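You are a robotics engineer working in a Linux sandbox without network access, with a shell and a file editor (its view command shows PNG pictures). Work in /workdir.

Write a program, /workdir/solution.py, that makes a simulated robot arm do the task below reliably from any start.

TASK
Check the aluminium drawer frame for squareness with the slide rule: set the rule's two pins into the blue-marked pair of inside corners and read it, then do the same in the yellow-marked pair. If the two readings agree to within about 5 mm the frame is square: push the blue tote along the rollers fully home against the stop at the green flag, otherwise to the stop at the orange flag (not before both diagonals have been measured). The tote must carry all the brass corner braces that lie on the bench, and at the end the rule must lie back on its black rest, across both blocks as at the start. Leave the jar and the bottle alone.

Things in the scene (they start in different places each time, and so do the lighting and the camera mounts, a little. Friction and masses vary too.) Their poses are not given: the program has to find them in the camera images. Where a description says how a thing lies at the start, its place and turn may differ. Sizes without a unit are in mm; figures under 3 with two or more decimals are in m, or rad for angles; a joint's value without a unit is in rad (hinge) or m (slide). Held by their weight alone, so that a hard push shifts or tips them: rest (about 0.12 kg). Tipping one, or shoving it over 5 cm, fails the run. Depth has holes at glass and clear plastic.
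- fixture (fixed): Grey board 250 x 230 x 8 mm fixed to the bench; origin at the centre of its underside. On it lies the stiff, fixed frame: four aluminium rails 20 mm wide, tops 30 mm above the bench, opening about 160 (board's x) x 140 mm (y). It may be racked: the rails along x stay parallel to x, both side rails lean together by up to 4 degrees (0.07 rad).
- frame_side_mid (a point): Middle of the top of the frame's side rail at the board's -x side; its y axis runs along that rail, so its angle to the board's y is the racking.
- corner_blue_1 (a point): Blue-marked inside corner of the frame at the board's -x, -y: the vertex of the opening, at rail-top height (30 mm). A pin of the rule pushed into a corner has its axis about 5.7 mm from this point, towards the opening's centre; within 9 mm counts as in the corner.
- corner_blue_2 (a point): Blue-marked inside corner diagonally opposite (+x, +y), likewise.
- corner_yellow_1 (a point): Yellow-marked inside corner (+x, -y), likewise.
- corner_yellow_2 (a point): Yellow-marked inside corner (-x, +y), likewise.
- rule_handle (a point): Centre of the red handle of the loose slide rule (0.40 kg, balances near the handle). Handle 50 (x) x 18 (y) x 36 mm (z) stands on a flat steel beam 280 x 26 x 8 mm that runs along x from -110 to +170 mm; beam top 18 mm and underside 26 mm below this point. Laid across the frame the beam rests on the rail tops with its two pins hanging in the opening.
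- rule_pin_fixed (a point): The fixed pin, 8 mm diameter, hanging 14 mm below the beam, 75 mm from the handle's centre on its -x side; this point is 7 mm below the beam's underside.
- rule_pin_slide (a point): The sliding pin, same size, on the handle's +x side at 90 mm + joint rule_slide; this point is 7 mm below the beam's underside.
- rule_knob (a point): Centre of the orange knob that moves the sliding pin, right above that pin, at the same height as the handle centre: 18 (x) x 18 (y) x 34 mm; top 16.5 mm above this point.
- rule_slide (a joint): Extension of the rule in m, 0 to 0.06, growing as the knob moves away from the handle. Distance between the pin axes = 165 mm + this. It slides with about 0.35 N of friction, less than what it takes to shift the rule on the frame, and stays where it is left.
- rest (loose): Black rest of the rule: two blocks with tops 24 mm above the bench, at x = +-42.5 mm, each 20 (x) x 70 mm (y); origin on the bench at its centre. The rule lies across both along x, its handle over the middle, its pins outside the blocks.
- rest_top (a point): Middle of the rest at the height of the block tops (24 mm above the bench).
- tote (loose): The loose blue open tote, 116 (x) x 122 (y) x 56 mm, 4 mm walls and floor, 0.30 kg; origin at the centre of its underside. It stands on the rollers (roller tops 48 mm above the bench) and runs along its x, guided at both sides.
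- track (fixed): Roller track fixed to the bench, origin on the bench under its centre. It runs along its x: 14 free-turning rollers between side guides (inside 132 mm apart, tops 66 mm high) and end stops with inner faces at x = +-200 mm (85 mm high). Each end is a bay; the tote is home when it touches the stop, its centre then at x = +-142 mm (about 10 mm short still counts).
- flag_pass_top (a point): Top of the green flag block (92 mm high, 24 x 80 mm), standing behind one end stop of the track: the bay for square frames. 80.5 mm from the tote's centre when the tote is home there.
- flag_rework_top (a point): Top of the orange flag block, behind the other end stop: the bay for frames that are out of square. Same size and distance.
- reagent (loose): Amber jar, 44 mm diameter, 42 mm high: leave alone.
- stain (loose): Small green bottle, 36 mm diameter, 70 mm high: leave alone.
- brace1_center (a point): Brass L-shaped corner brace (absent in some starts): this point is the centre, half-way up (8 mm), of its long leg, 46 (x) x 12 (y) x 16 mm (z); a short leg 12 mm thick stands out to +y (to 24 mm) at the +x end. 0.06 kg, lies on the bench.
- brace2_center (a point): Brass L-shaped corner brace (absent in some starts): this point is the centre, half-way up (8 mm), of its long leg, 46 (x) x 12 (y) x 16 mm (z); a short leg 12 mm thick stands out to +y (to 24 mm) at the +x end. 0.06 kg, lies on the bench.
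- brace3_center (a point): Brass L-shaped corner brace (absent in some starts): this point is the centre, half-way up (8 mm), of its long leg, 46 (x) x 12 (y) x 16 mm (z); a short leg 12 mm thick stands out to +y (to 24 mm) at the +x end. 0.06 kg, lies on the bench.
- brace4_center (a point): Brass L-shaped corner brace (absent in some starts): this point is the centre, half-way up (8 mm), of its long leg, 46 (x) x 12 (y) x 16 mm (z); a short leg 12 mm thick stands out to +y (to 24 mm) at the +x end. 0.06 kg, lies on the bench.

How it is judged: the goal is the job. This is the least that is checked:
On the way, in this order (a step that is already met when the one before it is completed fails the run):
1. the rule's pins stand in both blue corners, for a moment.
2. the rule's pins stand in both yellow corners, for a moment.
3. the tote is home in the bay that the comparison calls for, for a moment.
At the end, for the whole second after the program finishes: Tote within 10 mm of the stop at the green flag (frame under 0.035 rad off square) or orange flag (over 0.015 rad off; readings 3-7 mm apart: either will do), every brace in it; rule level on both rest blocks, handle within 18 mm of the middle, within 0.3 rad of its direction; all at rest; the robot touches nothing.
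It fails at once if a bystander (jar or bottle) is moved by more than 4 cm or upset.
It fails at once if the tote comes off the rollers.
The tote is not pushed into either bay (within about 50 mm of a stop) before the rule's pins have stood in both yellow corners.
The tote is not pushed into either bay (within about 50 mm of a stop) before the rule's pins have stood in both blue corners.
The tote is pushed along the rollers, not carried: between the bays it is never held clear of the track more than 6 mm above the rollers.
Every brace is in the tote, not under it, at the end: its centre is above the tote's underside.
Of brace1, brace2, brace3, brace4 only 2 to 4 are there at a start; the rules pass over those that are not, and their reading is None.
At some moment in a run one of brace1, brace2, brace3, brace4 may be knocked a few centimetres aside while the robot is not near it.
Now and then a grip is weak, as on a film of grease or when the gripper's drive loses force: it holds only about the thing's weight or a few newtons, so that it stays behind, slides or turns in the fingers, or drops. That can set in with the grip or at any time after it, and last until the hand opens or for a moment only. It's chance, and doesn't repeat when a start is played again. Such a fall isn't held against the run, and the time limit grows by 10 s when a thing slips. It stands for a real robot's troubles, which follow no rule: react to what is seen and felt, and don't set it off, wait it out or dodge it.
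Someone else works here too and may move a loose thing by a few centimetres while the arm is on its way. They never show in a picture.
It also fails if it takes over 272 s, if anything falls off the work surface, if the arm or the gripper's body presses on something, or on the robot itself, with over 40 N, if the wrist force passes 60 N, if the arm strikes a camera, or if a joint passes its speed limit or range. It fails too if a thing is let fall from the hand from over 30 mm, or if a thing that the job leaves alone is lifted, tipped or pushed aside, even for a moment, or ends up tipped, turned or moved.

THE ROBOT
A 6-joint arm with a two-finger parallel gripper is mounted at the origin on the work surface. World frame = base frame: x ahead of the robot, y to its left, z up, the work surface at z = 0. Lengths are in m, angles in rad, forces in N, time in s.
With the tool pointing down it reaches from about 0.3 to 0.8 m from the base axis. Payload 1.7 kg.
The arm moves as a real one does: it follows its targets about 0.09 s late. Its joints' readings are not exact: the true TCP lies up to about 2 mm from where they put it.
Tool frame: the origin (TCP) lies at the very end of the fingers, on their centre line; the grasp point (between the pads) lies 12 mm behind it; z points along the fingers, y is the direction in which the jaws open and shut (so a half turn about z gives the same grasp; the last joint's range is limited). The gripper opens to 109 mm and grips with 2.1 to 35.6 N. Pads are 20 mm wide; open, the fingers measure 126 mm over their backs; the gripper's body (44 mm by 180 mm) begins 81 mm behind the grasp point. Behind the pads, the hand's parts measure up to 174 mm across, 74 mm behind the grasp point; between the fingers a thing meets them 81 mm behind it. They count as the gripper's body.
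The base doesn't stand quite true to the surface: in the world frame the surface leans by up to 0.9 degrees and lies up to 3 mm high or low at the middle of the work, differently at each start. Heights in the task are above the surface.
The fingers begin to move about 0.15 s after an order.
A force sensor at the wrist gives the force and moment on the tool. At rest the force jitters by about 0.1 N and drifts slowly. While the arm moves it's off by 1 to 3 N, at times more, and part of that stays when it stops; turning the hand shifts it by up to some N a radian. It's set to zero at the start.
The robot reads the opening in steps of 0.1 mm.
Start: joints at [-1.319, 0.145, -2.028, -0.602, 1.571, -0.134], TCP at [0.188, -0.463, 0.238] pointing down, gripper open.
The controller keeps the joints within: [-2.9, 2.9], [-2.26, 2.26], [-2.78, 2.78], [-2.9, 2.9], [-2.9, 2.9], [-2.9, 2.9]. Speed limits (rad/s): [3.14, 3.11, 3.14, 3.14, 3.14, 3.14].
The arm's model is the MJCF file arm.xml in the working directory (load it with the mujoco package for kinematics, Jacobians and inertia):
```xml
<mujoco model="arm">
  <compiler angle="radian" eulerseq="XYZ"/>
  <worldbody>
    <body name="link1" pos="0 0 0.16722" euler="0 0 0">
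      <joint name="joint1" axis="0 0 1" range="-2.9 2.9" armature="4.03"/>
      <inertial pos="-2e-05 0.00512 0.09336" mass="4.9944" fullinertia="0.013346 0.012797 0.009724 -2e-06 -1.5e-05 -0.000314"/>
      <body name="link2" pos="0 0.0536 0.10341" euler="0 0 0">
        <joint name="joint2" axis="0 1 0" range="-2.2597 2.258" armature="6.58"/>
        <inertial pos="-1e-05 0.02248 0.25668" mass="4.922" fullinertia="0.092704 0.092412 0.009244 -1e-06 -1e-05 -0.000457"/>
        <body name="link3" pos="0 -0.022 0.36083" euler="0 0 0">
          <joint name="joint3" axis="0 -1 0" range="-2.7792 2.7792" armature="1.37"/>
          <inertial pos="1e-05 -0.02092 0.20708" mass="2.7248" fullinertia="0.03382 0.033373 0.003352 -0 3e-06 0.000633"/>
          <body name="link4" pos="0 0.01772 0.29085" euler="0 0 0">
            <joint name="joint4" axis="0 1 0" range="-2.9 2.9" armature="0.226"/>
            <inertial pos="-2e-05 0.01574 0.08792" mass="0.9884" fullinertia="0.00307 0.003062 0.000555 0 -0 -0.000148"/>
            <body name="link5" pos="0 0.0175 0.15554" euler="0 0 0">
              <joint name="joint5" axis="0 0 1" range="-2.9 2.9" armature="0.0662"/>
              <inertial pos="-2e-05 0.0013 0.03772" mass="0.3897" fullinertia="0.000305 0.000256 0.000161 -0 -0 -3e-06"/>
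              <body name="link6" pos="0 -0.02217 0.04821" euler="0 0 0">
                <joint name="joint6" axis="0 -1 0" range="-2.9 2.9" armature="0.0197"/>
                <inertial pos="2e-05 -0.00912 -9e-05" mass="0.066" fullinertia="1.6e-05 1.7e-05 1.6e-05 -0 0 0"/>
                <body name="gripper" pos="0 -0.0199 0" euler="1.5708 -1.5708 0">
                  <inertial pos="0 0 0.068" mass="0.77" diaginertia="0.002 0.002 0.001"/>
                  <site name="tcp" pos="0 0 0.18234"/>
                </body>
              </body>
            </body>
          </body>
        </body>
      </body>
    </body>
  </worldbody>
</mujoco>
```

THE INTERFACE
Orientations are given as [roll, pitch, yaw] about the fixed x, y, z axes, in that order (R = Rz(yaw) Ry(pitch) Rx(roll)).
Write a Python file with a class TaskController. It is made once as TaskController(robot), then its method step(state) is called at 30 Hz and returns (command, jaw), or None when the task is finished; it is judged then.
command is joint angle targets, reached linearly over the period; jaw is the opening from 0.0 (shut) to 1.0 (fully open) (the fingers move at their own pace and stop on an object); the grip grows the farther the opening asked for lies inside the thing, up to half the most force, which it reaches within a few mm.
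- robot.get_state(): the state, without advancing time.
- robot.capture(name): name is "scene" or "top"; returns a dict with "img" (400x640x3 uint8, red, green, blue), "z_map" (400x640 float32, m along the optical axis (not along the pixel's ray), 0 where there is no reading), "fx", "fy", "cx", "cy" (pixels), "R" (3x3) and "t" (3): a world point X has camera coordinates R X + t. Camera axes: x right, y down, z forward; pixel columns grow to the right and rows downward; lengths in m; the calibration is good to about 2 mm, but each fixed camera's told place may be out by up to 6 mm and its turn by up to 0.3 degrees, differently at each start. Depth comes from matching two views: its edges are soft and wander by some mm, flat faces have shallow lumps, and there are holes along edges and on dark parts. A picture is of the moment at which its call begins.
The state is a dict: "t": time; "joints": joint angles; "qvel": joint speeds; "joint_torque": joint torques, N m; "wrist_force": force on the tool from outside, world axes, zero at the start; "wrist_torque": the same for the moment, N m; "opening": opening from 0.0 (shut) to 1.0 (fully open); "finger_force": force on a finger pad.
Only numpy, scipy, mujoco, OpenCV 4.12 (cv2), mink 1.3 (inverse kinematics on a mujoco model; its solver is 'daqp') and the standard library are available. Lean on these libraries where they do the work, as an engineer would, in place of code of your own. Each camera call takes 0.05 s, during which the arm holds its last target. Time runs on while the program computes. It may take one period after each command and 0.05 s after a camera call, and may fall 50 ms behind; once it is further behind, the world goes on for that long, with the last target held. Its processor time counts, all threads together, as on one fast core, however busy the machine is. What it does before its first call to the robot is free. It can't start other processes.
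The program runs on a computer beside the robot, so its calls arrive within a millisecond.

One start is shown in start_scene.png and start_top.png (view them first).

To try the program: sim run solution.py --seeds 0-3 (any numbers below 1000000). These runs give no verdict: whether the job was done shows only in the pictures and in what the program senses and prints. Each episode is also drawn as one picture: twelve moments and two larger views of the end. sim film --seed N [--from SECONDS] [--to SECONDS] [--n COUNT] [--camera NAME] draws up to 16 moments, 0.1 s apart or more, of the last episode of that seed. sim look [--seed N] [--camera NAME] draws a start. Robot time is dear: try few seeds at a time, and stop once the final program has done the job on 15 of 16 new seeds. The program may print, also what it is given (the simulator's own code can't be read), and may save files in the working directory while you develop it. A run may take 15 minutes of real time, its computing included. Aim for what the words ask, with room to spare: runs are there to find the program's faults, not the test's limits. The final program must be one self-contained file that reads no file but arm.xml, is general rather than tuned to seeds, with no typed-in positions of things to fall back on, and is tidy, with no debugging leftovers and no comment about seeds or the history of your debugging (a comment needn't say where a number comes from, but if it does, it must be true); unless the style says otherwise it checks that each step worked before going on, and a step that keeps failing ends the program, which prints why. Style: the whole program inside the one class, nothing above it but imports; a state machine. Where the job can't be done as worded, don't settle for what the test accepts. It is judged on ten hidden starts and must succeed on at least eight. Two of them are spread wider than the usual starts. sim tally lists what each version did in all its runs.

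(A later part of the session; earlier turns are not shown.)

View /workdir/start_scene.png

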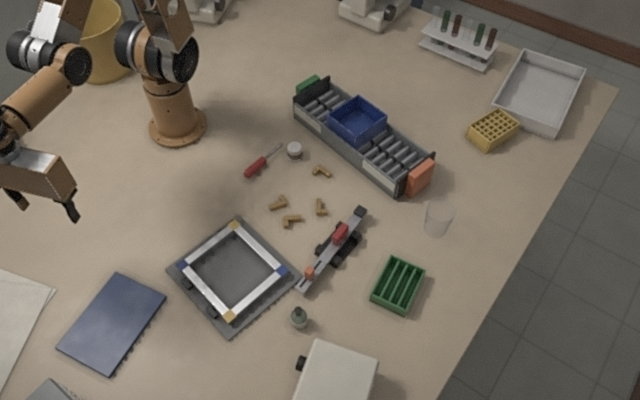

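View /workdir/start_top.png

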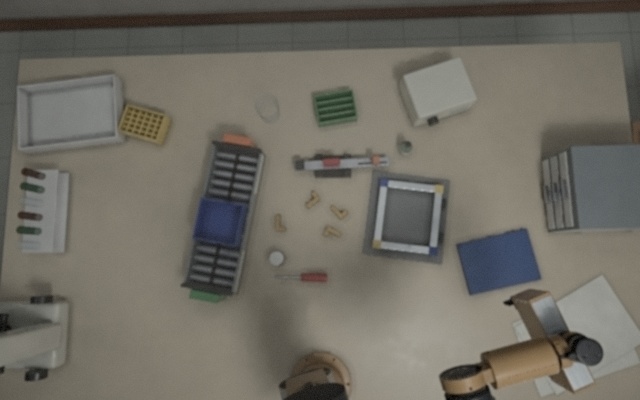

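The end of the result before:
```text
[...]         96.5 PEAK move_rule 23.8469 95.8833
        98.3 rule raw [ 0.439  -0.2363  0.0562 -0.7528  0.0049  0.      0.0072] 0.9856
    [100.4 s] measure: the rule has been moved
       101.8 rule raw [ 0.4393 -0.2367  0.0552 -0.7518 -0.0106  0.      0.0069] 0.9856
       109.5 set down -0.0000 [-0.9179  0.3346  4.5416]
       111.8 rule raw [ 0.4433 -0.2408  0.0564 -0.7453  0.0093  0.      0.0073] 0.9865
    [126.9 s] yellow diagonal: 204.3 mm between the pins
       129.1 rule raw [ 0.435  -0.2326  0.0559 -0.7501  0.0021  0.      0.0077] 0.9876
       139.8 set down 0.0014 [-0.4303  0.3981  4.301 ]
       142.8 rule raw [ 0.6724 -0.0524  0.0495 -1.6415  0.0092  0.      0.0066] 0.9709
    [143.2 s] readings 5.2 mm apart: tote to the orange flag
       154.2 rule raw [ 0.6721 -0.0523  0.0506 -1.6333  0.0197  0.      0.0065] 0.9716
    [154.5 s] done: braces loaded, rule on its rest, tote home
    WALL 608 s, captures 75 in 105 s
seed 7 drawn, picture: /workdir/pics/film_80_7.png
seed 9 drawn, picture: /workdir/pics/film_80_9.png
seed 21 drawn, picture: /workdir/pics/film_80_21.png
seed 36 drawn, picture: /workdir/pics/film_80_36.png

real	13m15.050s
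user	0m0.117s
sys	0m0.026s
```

```bash
cd /workdir && wc -l solution.py dev/*.py && cat dev/head.py dev/states.py
```

```bash
cd /workdir && cat dev/motion.py
```

```bash
cd /workdir && cat dev/vision.py
```

```text
  1272 solution.py
    34 dev/base.py
    34 dev/debug.py
    50 dev/e1.py
    10 dev/ed.py
  1346 dev/exp.py
    12 dev/grab.py
   105 dev/head.py
   174 dev/motion.py
    17 dev/off.py
  1330 dev/run.py
    13 dev/showdrop.py
   526 dev/states.py
    25 dev/t10.py
     5 dev/t11.py
    17 dev/t4.py
    17 dev/t5.py
    19 dev/t6.py
    12 dev/t7.py
    20 dev/t8.py
     9 dev/t9.py
    38 dev/tv.py
    19 dev/tv2.py
     6 dev/tv3.py
    20 dev/u.py
   491 dev/vision.py
   295 dev/vision_a.py
   295 dev/vision_b.py
    12 dev/x1.py
    21 dev/x2.py
    30 dev/x3.py
    16 dev/x4.py
  6290 total
import itertools
from types import SimpleNamespace

import cv2
import mujoco
import numpy as np
from scipy import ndimage
from scipy.spatial import cKDTree
from scipy.spatial.transform import Rotation
from scipy.special import ndtr


class TaskController:
    """Checks the frame's diagonals with the slide rule, loads the tote and sends it to its bay.

    A state machine: every `state_*` method is a generator that yields once per control
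    period and returns the name of the next state. `inspect` looks at the bench after each
    action and chooses the next one from what it sees, so whatever slipped or was moved is
    taken up again from where it lies. All geometry is in the bench frame (z = 0 on the
    surface), in metres and radians.
    """

    class Retry(Exception):
        """A step did not work; look again and repeat it."""

    class Abort(Exception):
        """The job cannot go on."""

    DT = 1 / 30
    JAW_MAX = 0.109
    UP = np.array([0.0, 0.0, 1.0])
    CORNERS = np.array(list(itertools.product((-0.5, 0.5), repeat=3)))

    RAIL_TOP, RAIL_WIDTH, BOARD_TOP = 0.030, 0.020, 0.008
    REST_TOP, FLAG_TOP, FLAG_X = 0.024, 0.092, 0.2225
    TOTE_FLOOR, TOTE_RIM, TOTE_HALF, TOTE_HOME = 0.052, 0.104, 0.058, 0.142
    HANDLE_RISE = 0.026                 # handle centre above the beam's underside
    HANDLE_GRIP = 0.014                 # fingertips below the handle's centre
    PIN_X, KNOB_X, PIN_RADIUS = -0.075, 0.090, 0.004
    KNOB_SIZE, KNOB_PLAY = 0.018, 0.003
    BRACE_LEGS = (((0, 0, 0), (0.046, 0.012, 0.016)), ((0.017, 0.015, 0), (0.012, 0.018, 0.016)))
    # Pitch, roll and height of the origin: flat, flipped, on the long leg, on the short leg, on both ends.
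    BRACE_LIES = ((0, 0, 0.008), (0, np.pi, 0.008), (0, np.pi / 2, 0.006), (np.pi / 2, np.pi / 2, 0.023),
                  (-0.487, -np.pi / 2, 0.016))

    WORK_CENTRE = np.array([0.5, 0.0, 0.0])     # middle of the arm's reach, origin of the plane fits
    PARK = np.array([0.20, -0.30, 0.17])        # hand position from which the arm hides nothing
    TRAVEL_Z = 0.15
    JOINT_SPEED = 1.1                   # mean over a move; the peak is 1.9 times this
    FALLEN = 0.5                        # roll beyond which the rule counts as lying on its side
    SQUARE_WITHIN = 0.005
    MAX_TRIES = 6

    def __init__(self, robot):
        cv2.setNumThreads(1)
        self.robot = robot
        self.model = mujoco.MjModel.from_xml_path("arm.xml")
        self.data = mujoco.MjData(self.model)
        self.sensed = self.command = self.jaw = None
        self.bench_rot, self.bench_origin = np.eye(3), self.WORK_CENTRE.copy()
        self.cameras = {}
        self.brace_cloud = np.array([np.add(centre, point) for centre, size in self.BRACE_LEGS
                                     for point in itertools.product(*(np.linspace(-s / 2, s / 2, n) for s, n in
                                                                      zip(size, (1 + int(size[0] / 0.003), 4, 2))))])
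        self.marks = self.track = self.rest = None
        self.tote = self.rule = self.braces = self.grasp = self.obstacles = self.top = self.scene = None
        self.rule_support = None
        self.calibrated = False
        self.laid_on = None
        self.last_alarm = np.full(3, np.inf)
        self.readings = {}
        self.tries = {}
        self.state, self.action = "survey", None

    def step(self, state):
        self.sensed = state
        if self.command is None:
            self.command, self.jaw = state["joints"].copy(), state["opening"]
        while self.state != "done":
            try:
                self.action = self.action or getattr(self, "state_" + self.state)()
                next(self.action)
                return self.command, self.jaw
            except StopIteration as end:
                self.enter(end.value)
            except self.Retry as trouble:
                self.say(f"{self.state}: {trouble}")
                self.enter("withdraw")
            except self.Abort as trouble:
                self.say(f"giving up: {trouble}")
                return None
        return None

    def enter(self, state):
        """Switch to a state, unless it has been tried too often with no progress in the job."""
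        attempt = state, len(self.braces or ()), len(self.readings)
        self.tries[attempt] = self.tries.get(attempt, 0) + 1
        self.state, self.action = state, None
        self.note("->", state)
        if self.tries[attempt] > self.MAX_TRIES * (3 if state in ("withdraw", "inspect") else 1):
            self.say(f"giving up: {state} has not brought the job on after {self.tries[attempt] - 1} tries")
            self.state = "done"

    def say(self, text):
        print(f"[{self.sensed['t']:5.1f} s] {text}")

    # ------------------------------------------------------------------ states: looking and deciding

    def state_survey(self):
        """Find the bench plane, the frame and the track, and bring the two cameras to agree."""
        yield
        normal = sum(self.mount_camera(name) for name in ("top", "scene"))
        self.bench_rot = Rotation.align_vectors([normal], [self.UP])[0].as_matrix()
        views = [self.view(name) for name in ("top", "scene")]
        first, second = (self.find_marks(view) for view in views)
        second = second[cKDTree(second).query(first)[1]]
        self.marks = (first + second) / 2
        for view, seen in zip(views, (first, second)):
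            self.shift_camera(view.cam, seen, self.marks)
        self.note("marks", first, second)
        return "calibrate"

    def state_calibrate(self):
        """Tie the cameras to the arm by feeling two rails of the frame and the board inside it."""
        ring, centre = self.marks[[0, 2, 1, 3]], self.marks.mean(axis=0)
        rails = sorted(((ring[i - 1], ring[i]) for i in range(4)), key=lambda r: np.linalg.norm(r[0] + r[1]))
        normals, offsets = [], []
        self.set_jaws(0.054)
        for start, end in rails[:2]:
            middle = (start + end) / 2
            rot = self.down(self.handy(self.bearing(end - start), (middle, 0)))
            if not normals:
                yield from self.travel(np.r_[middle[:2], 0.10], rot)
            yield from self.move(middle + 0.018 * self.UP, rot)
            if not (yield from self.move(middle - 0.011 * self.UP, speed=0.05, limit=10)):
                raise self.Retry("the fingers did not pass the rail")
            normals.append(rot[:2, 1])
            offsets.append((yield from self.feel_rail(rot[:, 1])) + (self.tcp - middle) @ rot[:, 1])
            yield from self.work_jaws(0.054)
            yield from self.move(middle + 0.018 * self.UP)
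        self.set_jaws(0.02)
        yield from self.move(centre + 0.018 * self.UP)
        yield from self.move(np.r_[centre[:2], self.BOARD_TOP + 0.009])
        yield from self.settle()
        contact = yield from self.creep(-self.UP, 0.02, (yield from self.zero_force()), 2.0)
        if contact is None:
            raise self.Retry("the board was not felt")
        shift = np.r_[np.linalg.solve(normals, offsets), contact[2] - self.BOARD_TOP]
        self.note("shift", shift)
        self.bench_origin += self.bench_rot @ shift
        self.calibrated = True
        return "withdraw"

    def feel_rail(self, across):
        """Close slowly on a rail; the opening at which a finger meets it tells how far along `across` it lies."""
        self.set_jaws(0.044)
        yield from self.settle()
        unloaded = yield from self.zero_force()
        for gap in np.arange(0.044, 0.012, -0.012 * self.DT):
            self.set_jaws(gap)
            yield
            push = (self.force - unloaded) @ across
            if abs(push) > 2 or self.sensed["finger_force"] > 2:
                self.note("rail", self.gap, push, self.sensed["finger_force"])
                return np.sign(push) * (self.gap - self.RAIL_WIDTH) / 2
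        raise self.Retry("the rail was not felt")

    def state_withdraw(self):
        """Take the hand out of the cameras' way."""
        if self.marks is None:
            return "survey"
        if self.sensed["finger_force"] > 1:
            yield from self.work_jaws(self.gap + 0.012)
        yield from self.rise()
        if not self.calibrated:
            return "calibrate"
        yaw = self.handy(self.bearing(self.PARK), (self.PARK, 0))
        yield from self.travel(self.PARK, self.down(yaw))
        yield from self.wait(0.1)
        return "inspect"

    def state_inspect(self):
        """Look at everything and choose what is to be done next."""
        yield
        top, scene = self.top, self.scene = self.view("top"), self.view("scene", 1)
        if self.track is None:
            green, orange = self.find_flags(top)
            self.track = SimpleNamespace(centre=(green + orange) / 2 * (1, 1, 0),
                                         rot=self.turn(self.bearing(green - orange)))
        self.tote = self.find_tote(top)
        self.rule, self.rule_support = self.find_rule(top, scene)
        self.braces = self.find_braces(top, scene)
        self.obstacles = self.find_obstacles(top)
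        self.note("rule", self.rule, self.rule_support, "tote", (self.tote - self.track.centre) @ self.track.rot)
        yield
        self.grasp = max((g for pose in self.braces for g in self.brace_grasps(pose)), key=lambda g: g.rating, default=None)
        if abs(self.rule[5]) > self.FALLEN:
            return "right_rule"
        # A brace that is hemmed in waits until the rule has been measured with and is out of the way.
        if self.grasp and (self.grasp.room > 0 or len(self.readings) == 2):
            return "load_brace"
        if len(self.readings) < 2:
            if self.rule_is_laid():
                return "measure"
            return "shorten" if self.rule[6] > 0.015 else "move_rule"
        if not self.rule_is_home():
            return "move_rule"
        if self.TOTE_HOME - (self.tote - self.track.centre) @ self.bay() > 0.007:
            return "push_tote"
        self.say("done: braces loaded, rule on its rest, tote home")
        return "done"

    def next_colour(self):
        return "yellow" if "blue" in self.readings else "blue"

    def seats(self, colour):
        """Where the fixed and the sliding pin stand when pushed into a pair of corners."""
        own, others = (self.marks[:2], self.marks[2:])[::1 if colour == "blue" else -1]
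        seats = []
        for mark in own:
            u, v = ((other - mark) / np.linalg.norm(other - mark) for other in others)
            seats.append(mark + (u + v) * (self.RAIL_WIDTH / 2 + self.PIN_RADIUS) / abs(np.cross(u, v)[2]))
        return sorted(seats, key=lambda seat: seat @ self.heading(self.rest[2]))

    def rule_is_laid(self):
        """Whether the rule was set down on the diagonal that is due and is seen to lie there."""
        if self.laid_on != self.next_colour() or self.rule_support != self.RAIL_TOP:
            return False
        near, far = self.seats(self.laid_on)
        pins = self.rule[:3] + np.outer((self.PIN_X, self.KNOB_X + self.rule[6]), self.heading(self.rule[3]))
        local = (pins - near) @ self.turn(self.bearing(far - near))
        self.note("laid", local)
        return abs(local[:, 1]).max() < 0.005 and local[0, 0] > -0.003

    def rule_is_home(self):
        """Find the rest and tell whether the rule lies level across the middle of it."""
        rest = self.find_rest([self.top, self.scene], self.rule)
        if rest is None:
            raise self.Retry("the rest is not in sight")
        self.rest = rest
        return (self.rule_support == self.REST_TOP and np.linalg.norm(self.rule[:2] - rest[:2]) < 0.011
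                and abs(self.wrap(self.rule[3] - rest[2])) < 0.18)

    def bay(self):
        """Direction along the track towards the bay that the two readings call for."""
        square = abs(self.readings["blue"] - self.readings["yellow"]) <= self.SQUARE_WITHIN
        return self.track.rot[:, 0] * (1 if square else -1)

    def displacement(self, before, now, colour, part, axes):
        """How far a part is seen to have moved along `axes` between two views, or None if it is hidden.

        A part that has left its place altogether counts as 5 cm off."""
        def shifted(shift):
            return [[box + shift for box in part]]

        first = self.fit([before], [getattr(before, colour)], shifted, np.zeros(3), 1e-3 * axes)
        second = self.fit([now], [getattr(now, colour)], shifted, first.pose, 1e-3 * axes)
        self.note("   part", self.tcp[2], second.pose - first.pose, second.sight, second.strength / first.strength, second.score)
        if second.sight < 0.5:
            return None
        return np.linalg.norm(second.pose - first.pose) if second.strength > 0.35 * first.strength else 0.05

    def confirm(self, what, colour, parts):
        """Make sure, from the side, that a thing still lies where it did at the last inspection."""
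        yield from self.settle(0.002)
        now = self.view("scene", 1)
        moved = [self.displacement(self.scene, now, colour, part, 1 - self.UP) or 0 for part in parts]
        yield
        place = parts[0][0].mean(axis=0)
        # An alarm that a new inspection has already shown to be false is not raised again.
        if max(moved) > 0.009 and np.linalg.norm(place - self.last_alarm) > 0.004:
            self.last_alarm = place
            raise self.Retry(f"the {what} has been moved")

    def reach_for(self, what, colour, parts, grasp, rot, gap, above, doubt=0.0):
        """Bring the open hand to `grasp`, checking on the way and again `above` it that the thing is still there.

        The last `doubt` of the way is felt out slowly."""
        self.set_jaws(gap)
        yield from self.travel(grasp + max(self.TRAVEL_Z - grasp[2], above) * self.UP, rot)
        yield from self.confirm(what, colour, parts)
        if not (yield from self.move(grasp + above * self.UP, limit=15)):
            raise self.Retry(f"something is in the way of the {what}")
        yield from self.confirm(what, colour, parts)
        if not (yield from self.move(grasp + doubt * self.UP, speed=0.04, limit=8)):
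            raise self.Retry(f"the fingers ran into something at the {what}")
        if doubt:
            yield from self.settle()
            if (yield from self.creep(-self.UP, doubt, (yield from self.zero_force()), 2.5)) is not None:
< truncated lines 323-417 >
...e + offset)[:2], over], self.down(yaw + turn), holding=0.005)
        if (yield from self.follow_tote()):
            yield from self.move(np.r_[(self.tote + offset)[:2], over], holding=0.005)
        yield from self.move(self.tote + offset + 0.022 * self.UP, speed=0.08, limit=8)
        if self.target[2] > self.tote[2] + offset[2] + 0.025:
            # Caught on the rim, or hanging askew: go in over the middle instead.
            yield from self.move(np.r_[self.target[:2], over + 0.01])
            yield from self.move(np.r_[self.tote[:2], over + 0.01])
            yield from self.move(np.r_[self.tote[:2], self.TOTE_FLOOR + 0.025], speed=0.02, limit=5)
        else:
            yield from self.move(self.tote + offset, speed=0.03, limit=5)
        self.note("release", self.target[2], self.gap)
        if self.gap < 0.005:
            raise self.Retry("the brace slipped out of the fingers")
        yield from self.work_jaws(self.gap + 0.009)
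        self.say(f"brace put in the tote, {len(self.braces) - 1} more seen outside it")
        return "withdraw"

    # ------------------------------------------------------------------ states: the rule

    def cage_knob(self, knob, yaw):
        """Stand the fingers before and behind the knob without gripping it, so that it is only pushed."""
        rot = self.down(self.handy(yaw + np.pi / 2, (knob, 0)))
        grasp = knob - (0.011 if self.rule_support else 0.004) * self.UP
        yield from self.reach_for("rule", "red", self.rule_parts(self.rule), grasp, rot, 0.040, 0.039)
        yield from self.work_jaws(self.KNOB_SIZE + 2 * self.KNOB_PLAY)

    def state_shorten(self):
        """Slide the knob in, so that the pins will fit inside the frame."""
        along = self.turn(*self.rule[3:6])[:, 0]
        yield from self.cage_knob(self.rule[:3] + (self.KNOB_X + self.rule[6]) * along, self.rule[3])
        yield from self.move(self.target - (self.rule[6] - 0.007 + self.KNOB_PLAY) * along, speed=0.04, limit=8)
        yield from self.settle()
        yield from self.work_jaws(0.036)
        return "withdraw"

    def press_knob(self, direction, unloaded, give=np.zeros(3)):
        """Push the knob again and again until it goes no further; returns its place along `direction`."""
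        reached = -np.inf
        for _ in range(5):
            contact = yield from self.creep(direction, 0.016, unloaded, 5.0, give)
            if contact is None:
                break
            before, reached = reached, contact @ direction - (self.gap - self.KNOB_SIZE) / 2
            self.note("press", reached, contact @ np.cross(self.UP, direction), (self.force - unloaded) @ self.turn(self.bearing(direction)))
            yield from self.move(self.target - 0.002 * direction)
            yield from self.wait(0.25)
            if reached < before + 0.0003:
                return max(reached, before)
        yield from self.work_jaws(0.036)
        raise self.Retry("the pin did not settle in its corner")

    def state_measure(self):
        """Read a diagonal: the knob's travel from zero, with the fixed pin in one corner, to the other corner."""
        colour, self.laid_on = self.laid_on, None
        near, far = self.seats(colour)
        span, yaw = np.linalg.norm(far - near), self.bearing(far - near)
        along, base = self.heading(yaw), self.KNOB_X - self.PIN_X
        start = near + self.HANDLE_RISE * self.UP
        knob = self.rule[:3] + (self.KNOB_X + self.rule[6]) * along
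        yield from self.cage_knob(start + ((knob - start) @ along) * along, yaw)
        unloaded = yield from self.zero_force()
        start[2] = self.target[2]
        yield from self.move(start + (base + 0.004 - self.KNOB_PLAY) * along, speed=0.02, limit=10)
        zero = -(yield from self.press_knob(-along, unloaded))
        yield from self.move(start + (span - 0.004 + self.KNOB_PLAY) * along, speed=0.03, limit=10)
        reading = base + (yield from self.press_knob(along, unloaded, np.cross(self.UP, along))) - zero
        yield from self.wait(0.6)
        self.note("zero", zero - start @ along - base, "reading", reading, span)
        yield from self.move(start + (base + 0.007 - self.KNOB_PLAY) * along, speed=0.04, limit=15)
        yield from self.settle()
        yield from self.work_jaws(0.036)
        if not -0.003 < reading - span < 0.0045:
            raise self.Retry(f"a reading of {1000 * reading:.1f} mm shows that the pins were not in the corners")
        self.readings[colour] = reading
        self.say(f"{colour} diagonal: {1000 * reading:.1f} mm between the pins")
        return "withdraw"

    def plan_carry(self, goal, turn):
        """A low path for the rule around tall things: its bend, and the height for the pins to clear."""
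        pts = self.obstacles[self.obstacles[:, 2] > 0.037]
        for place, radius in ((self.marks.mean(axis=0), 0.13), (self.rest, 0.065), (self.rule, 0.05)):
            pts = pts[np.linalg.norm(pts[:, :2] - place[:2], axis=1) > radius]
        local = (pts - self.rule[:3]) @ self.turn(self.rule[3]) - (0.030, 0, 0)
        pts = pts[self.distance_to_rectangle(local, 0.140, 0.013) > 0.016]
        tree = cKDTree(pts[:, :2])
        s, beam = np.linspace(0, 1, 25), np.linspace(-0.100, 0.160, 27)
        sweep = np.array([self.rule[:3] + u * (goal - self.rule[:3]) + np.outer(beam, self.heading(self.rule[3] + u * turn))
                          for u in s])
        bends = [size * self.heading(yaw) for size in (0, 0.025, 0.05) for yaw in np.arange(8) * np.pi / 4]

        def swept(bend):
            return (sweep + (4 * s * (1 - s))[:, None, None] * bend)[..., :2].reshape(-1, 2)

        def rating(bend):
            return min(tree.query(swept(bend))[0].min(), 0.042) - 0.05 * np.linalg.norm(bend)

        bend = max(bends, key=rating)
        close = cKDTree(swept(bend)).query(pts[:, :2])[0] < 0.024
        self.note("carry", bend, rating(bend), pts[close, 2].max(initial=0))
        return bend, (pts[close, 2] + 0.01).max(initial=self.RAIL_TOP)

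    def knob_rise(self, view, pose):
        """How far above its place on a rule at `pose` the knob is seen."""
        knob = self.rule_parts(pose)[1][0]
        found = self.fit([view], [view.red], lambda rise: [[knob + rise * self.UP]],
                         [[rise] for rise in (-0.02, -0.01, 0, 0.01, 0.02)], [1e-3])
        self.note("knob rise", found.pose, found.score, found.sight, self.gap, self.sensed["finger_force"])
        return found.pose[0] if found.sight > 0.4 else 0.0

    def rule_in_hand(self, flip, depth):
        """The pose that the rule, gripped `depth` below its handle's centre, has if it has not slipped."""
        pos, rot = self.tool_pose(self.sensed["joints"])
        return np.array([*pos[:2], pos[2] + depth, self.bearing((rot @ flip.T)[:, 0]), 0, 0, self.rule[6]])

    def set_rule_down(self, level, doubt):
        """Lower the rule until its weight is borne, with the TCP within `doubt` of the height `level`, and let go."""
        hanging = yield from self.zero_force()
        slow = min(self.target[2], level + doubt)
        if (yield from self.move(np.r_[self.target[:2], slow], speed=0.03, limit=9)):
            yield from self.creep(-self.UP, slow - level + doubt + 0.003, hanging, 4.0)
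        self.note("set down", self.tcp[2] - level, self.force - hanging)
        yield from self.work_jaws(self.gap + 0.022)

    def rule_goal(self):
        """Where the rule's handle is to go next, and the rule's direction there."""
        if len(self.readings) == 2:
            return np.r_[self.rest[:2], self.REST_TOP + self.HANDLE_RISE], self.rest[2]
        return self.diagonal_goal(self.next_colour())

    def diagonal_goal(self, colour):
        """The handle's place and the rule's direction with both pins clear of a pair of corners."""
        near, far = self.seats(colour)
        yaw = self.bearing(far - near)
        slack = np.linalg.norm(far - near) - (self.KNOB_X - self.PIN_X) - self.rule[6]
        return near + (min(slack / 2, 0.010) - self.PIN_X) * self.heading(yaw) + self.HANDLE_RISE * self.UP, yaw

    def state_move_rule(self):
        """Carry the rule by its handle to the diagonal that is due or, after both, back to its rest."""
        self.laid_on, homeward = None, len(self.readings) == 2
        goal, yaw = self.rule_goal()
        turn = self.wrap(yaw - self.rule[3])
        bend, clearance = self.plan_carry(goal, turn)
        axes = self.turn(*self.rule[3:6])
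        flip = self.down(self.handy(self.rule[3], (self.rule[:3], 0), (goal, turn)) - self.rule[3])
        # Off its supports the rule's height is less certain: keep the fingertips further from the beam.
        doubt = 0.003 if self.rule_support else 0.009
        depth = self.HANDLE_GRIP + 0.003 - doubt
        grasp = self.rule[:3] - depth * axes[:, 2]
        bias = self.knob_rise(self.scene, self.rule)
        yield from self.reach_for("rule", "red", self.rule_parts(self.rule), grasp, axes @ flip, 0.046, 0.044)
        yield from self.work_jaws(0)
        self.note("gripped", self.gap, self.sensed["finger_force"])
        if not 0.016 < self.gap < 0.021:
            raise self.Retry("the handle is not between the fingers")
        height = max(clearance + 0.052 - depth, grasp[2] + 0.02)
        yield from self.move(np.r_[grasp[:2], height] + 0.002 * self.heading(self.rule[3]),
                             self.turn(self.rule[3]) @ flip, speed=0.04, holding=0.01)
        yield from self.settle(0.001)
        sag = bias - self.knob_rise(self.view("scene", 1), self.rule_in_hand(flip, depth))
        yield
        if abs(sag) > 0.007 + doubt / 2:
            yield from self.set_rule_down(grasp[2] + max(sag, 0), 0.004)
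            raise self.Retry("the rule slipped in the fingers")
        if not (yield from self.move(np.r_[goal[:2], height], self.turn(yaw) @ flip, 0.12, 14, 0.01, bend)):
            # It has sagged and caught on something: go on higher up.
            height += 0.03
            yield from self.move(np.r_[self.target[:2], height], speed=0.05, holding=0.01)
            yield from self.move(np.r_[goal[:2], height], self.turn(yaw) @ flip, speed=0.08, holding=0.01)
        yield from self.settle()
        held, view = self.rule_in_hand(flip, depth), self.view("scene", 1)
        sag = bias - self.knob_rise(view, held)
        rest = self.find_rest([view], held) if homeward else None
        yield
        if rest is not None and np.linalg.norm((rest - self.rest)[:2]) > 0.013:
            self.say("the rest has been moved")
            self.rest = rest
            yield from self.move(np.r_[rest[:2], height], self.turn(rest[2]) @ flip, speed=0.08, holding=0.01)
            yield from self.settle()
        sag = sag if sag > 0.007 else 0
        yield from self.set_rule_down(goal[2] - depth + sag / 2, doubt + sag / 2)
        self.laid_on = None if homeward else self.next_colour()
        return "withdraw"

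    def state_right_rule(self):
        """Take a fallen rule by the ends of its handle with the hand leaning, and stand it on the frame."""
        yaw, pitch, roll = self.rule[3:6]
        grasp, swing, plans = self.rule[:3], roll - np.sign(roll) * 0.15, []
        for colour, share, side in itertools.product(("blue", "yellow"), (0.25, 0.35, 0.5, 0.6), (-1, 1)):
            goal, goal_yaw = self.diagonal_goal(colour)
            flip = self.down(side * np.pi / 2)
            take, stand, put = (self.turn(*angles) @ flip for angles in (
                (yaw, pitch, share * swing), (yaw, 0, (share - 1) * swing), (goal_yaw, 0, (share - 1) * swing)))
            turn = self.wrap(goal_yaw - yaw)
            last_joint = self.wrap(self.bearing(grasp) - yaw - side * np.pi / 2)
            strain = max(abs(last_joint), abs(last_joint + self.bearing(goal) - self.bearing(grasp) - turn))
            room = min(self.headroom(grasp, take), self.headroom(grasp + 0.07 * self.UP, stand), self.headroom(goal, put))
            plans.append((min(room, 0.03) - 0.002 * abs(turn) - 0.01 * abs(share - 0.5) - (strain > 2.4),
                          goal, turn, take, stand, put))
        rating, goal, turn, take, stand, put = max(plans, key=lambda plan: plan[0])
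        self.note("right", rating, turn, take[:, 2], put[:, 2])
        if rating < 0:
            raise self.Abort("the fallen rule lies where the hand cannot take it")
        bend, clearance = self.plan_carry(goal, turn)
        yield from self.reach_for("rule", "red", self.rule_parts(self.rule), grasp, take, 0.078, 0.04, 0.008)
        yield from self.work_jaws(0)
        self.note("gripped", self.gap)
        if not 0.047 < self.gap < 0.054:
            raise self.Retry("the handle is not between the fingers")
        height = max(clearance + 0.058, grasp[2] + 0.045)
        yield from self.move(np.r_[grasp[:2], height], speed=0.06, holding=0.03)
        yield from self.move(np.r_[grasp[:2], height], stand, speed=0.12, holding=0.03)
        yield from self.move(np.r_[goal[:2], height], put, 0.12, None, 0.03, bend)
        yield from self.settle()
        yield from self.set_rule_down(goal[2] + 0.004, 0.010)
        return "withdraw"

    # ------------------------------------------------------------------ states: the tote

    def state_push_tote(self):
        """Push the tote's rear wall with the shut fingers until it stands against the stop."""
        ahead = self.bay()
        self.say(f"readings {1000 * abs(self.readings['blue'] - self.readings['yellow']):.1f} mm apart: tote to the "
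                 f"{'green' if ahead @ self.track.rot[:, 0] > 0 else 'orange'} flag")
        lead, level = self.TOTE_HALF + 0.010, 0.072

        def behind(height):
            along = (self.tote - self.track.centre) @ ahead
            return self.track.centre + (along - lead - 0.018) * ahead + height * self.UP

        self.set_jaws(0)
        yield from self.travel(behind(self.TRAVEL_Z), self.down(self.handy(self.bearing(ahead), (self.tote, 0))))
        yield from self.move(behind(self.TOTE_RIM + 0.012))
        if (yield from self.follow_tote()):
            yield from self.move(behind(self.TOTE_RIM + 0.012))
        if not (yield from self.move(behind(level), speed=0.04, limit=6)):
            raise self.Retry("the fingers came down on something behind the tote")
        home = self.track.centre + (self.TOTE_HOME - lead) * ahead + level * self.UP
        if not (yield from self.move(home - 0.007 * ahead, speed=0.05, limit=12)):
            yield from self.move(self.target - 0.006 * ahead)
            raise self.Retry("the tote is stuck on the way")
        yield from self.settle()
        contact = yield from self.creep(ahead, 0.02, (yield from self.zero_force()), 4.0)
        self.note("home", None if contact is None else (contact - home) @ ahead)
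        yield from self.move(self.target - 0.006 * ahead, speed=0.02)
        if contact is None:
            raise self.Retry("the tote did not meet the stop")
        return "withdraw"
```

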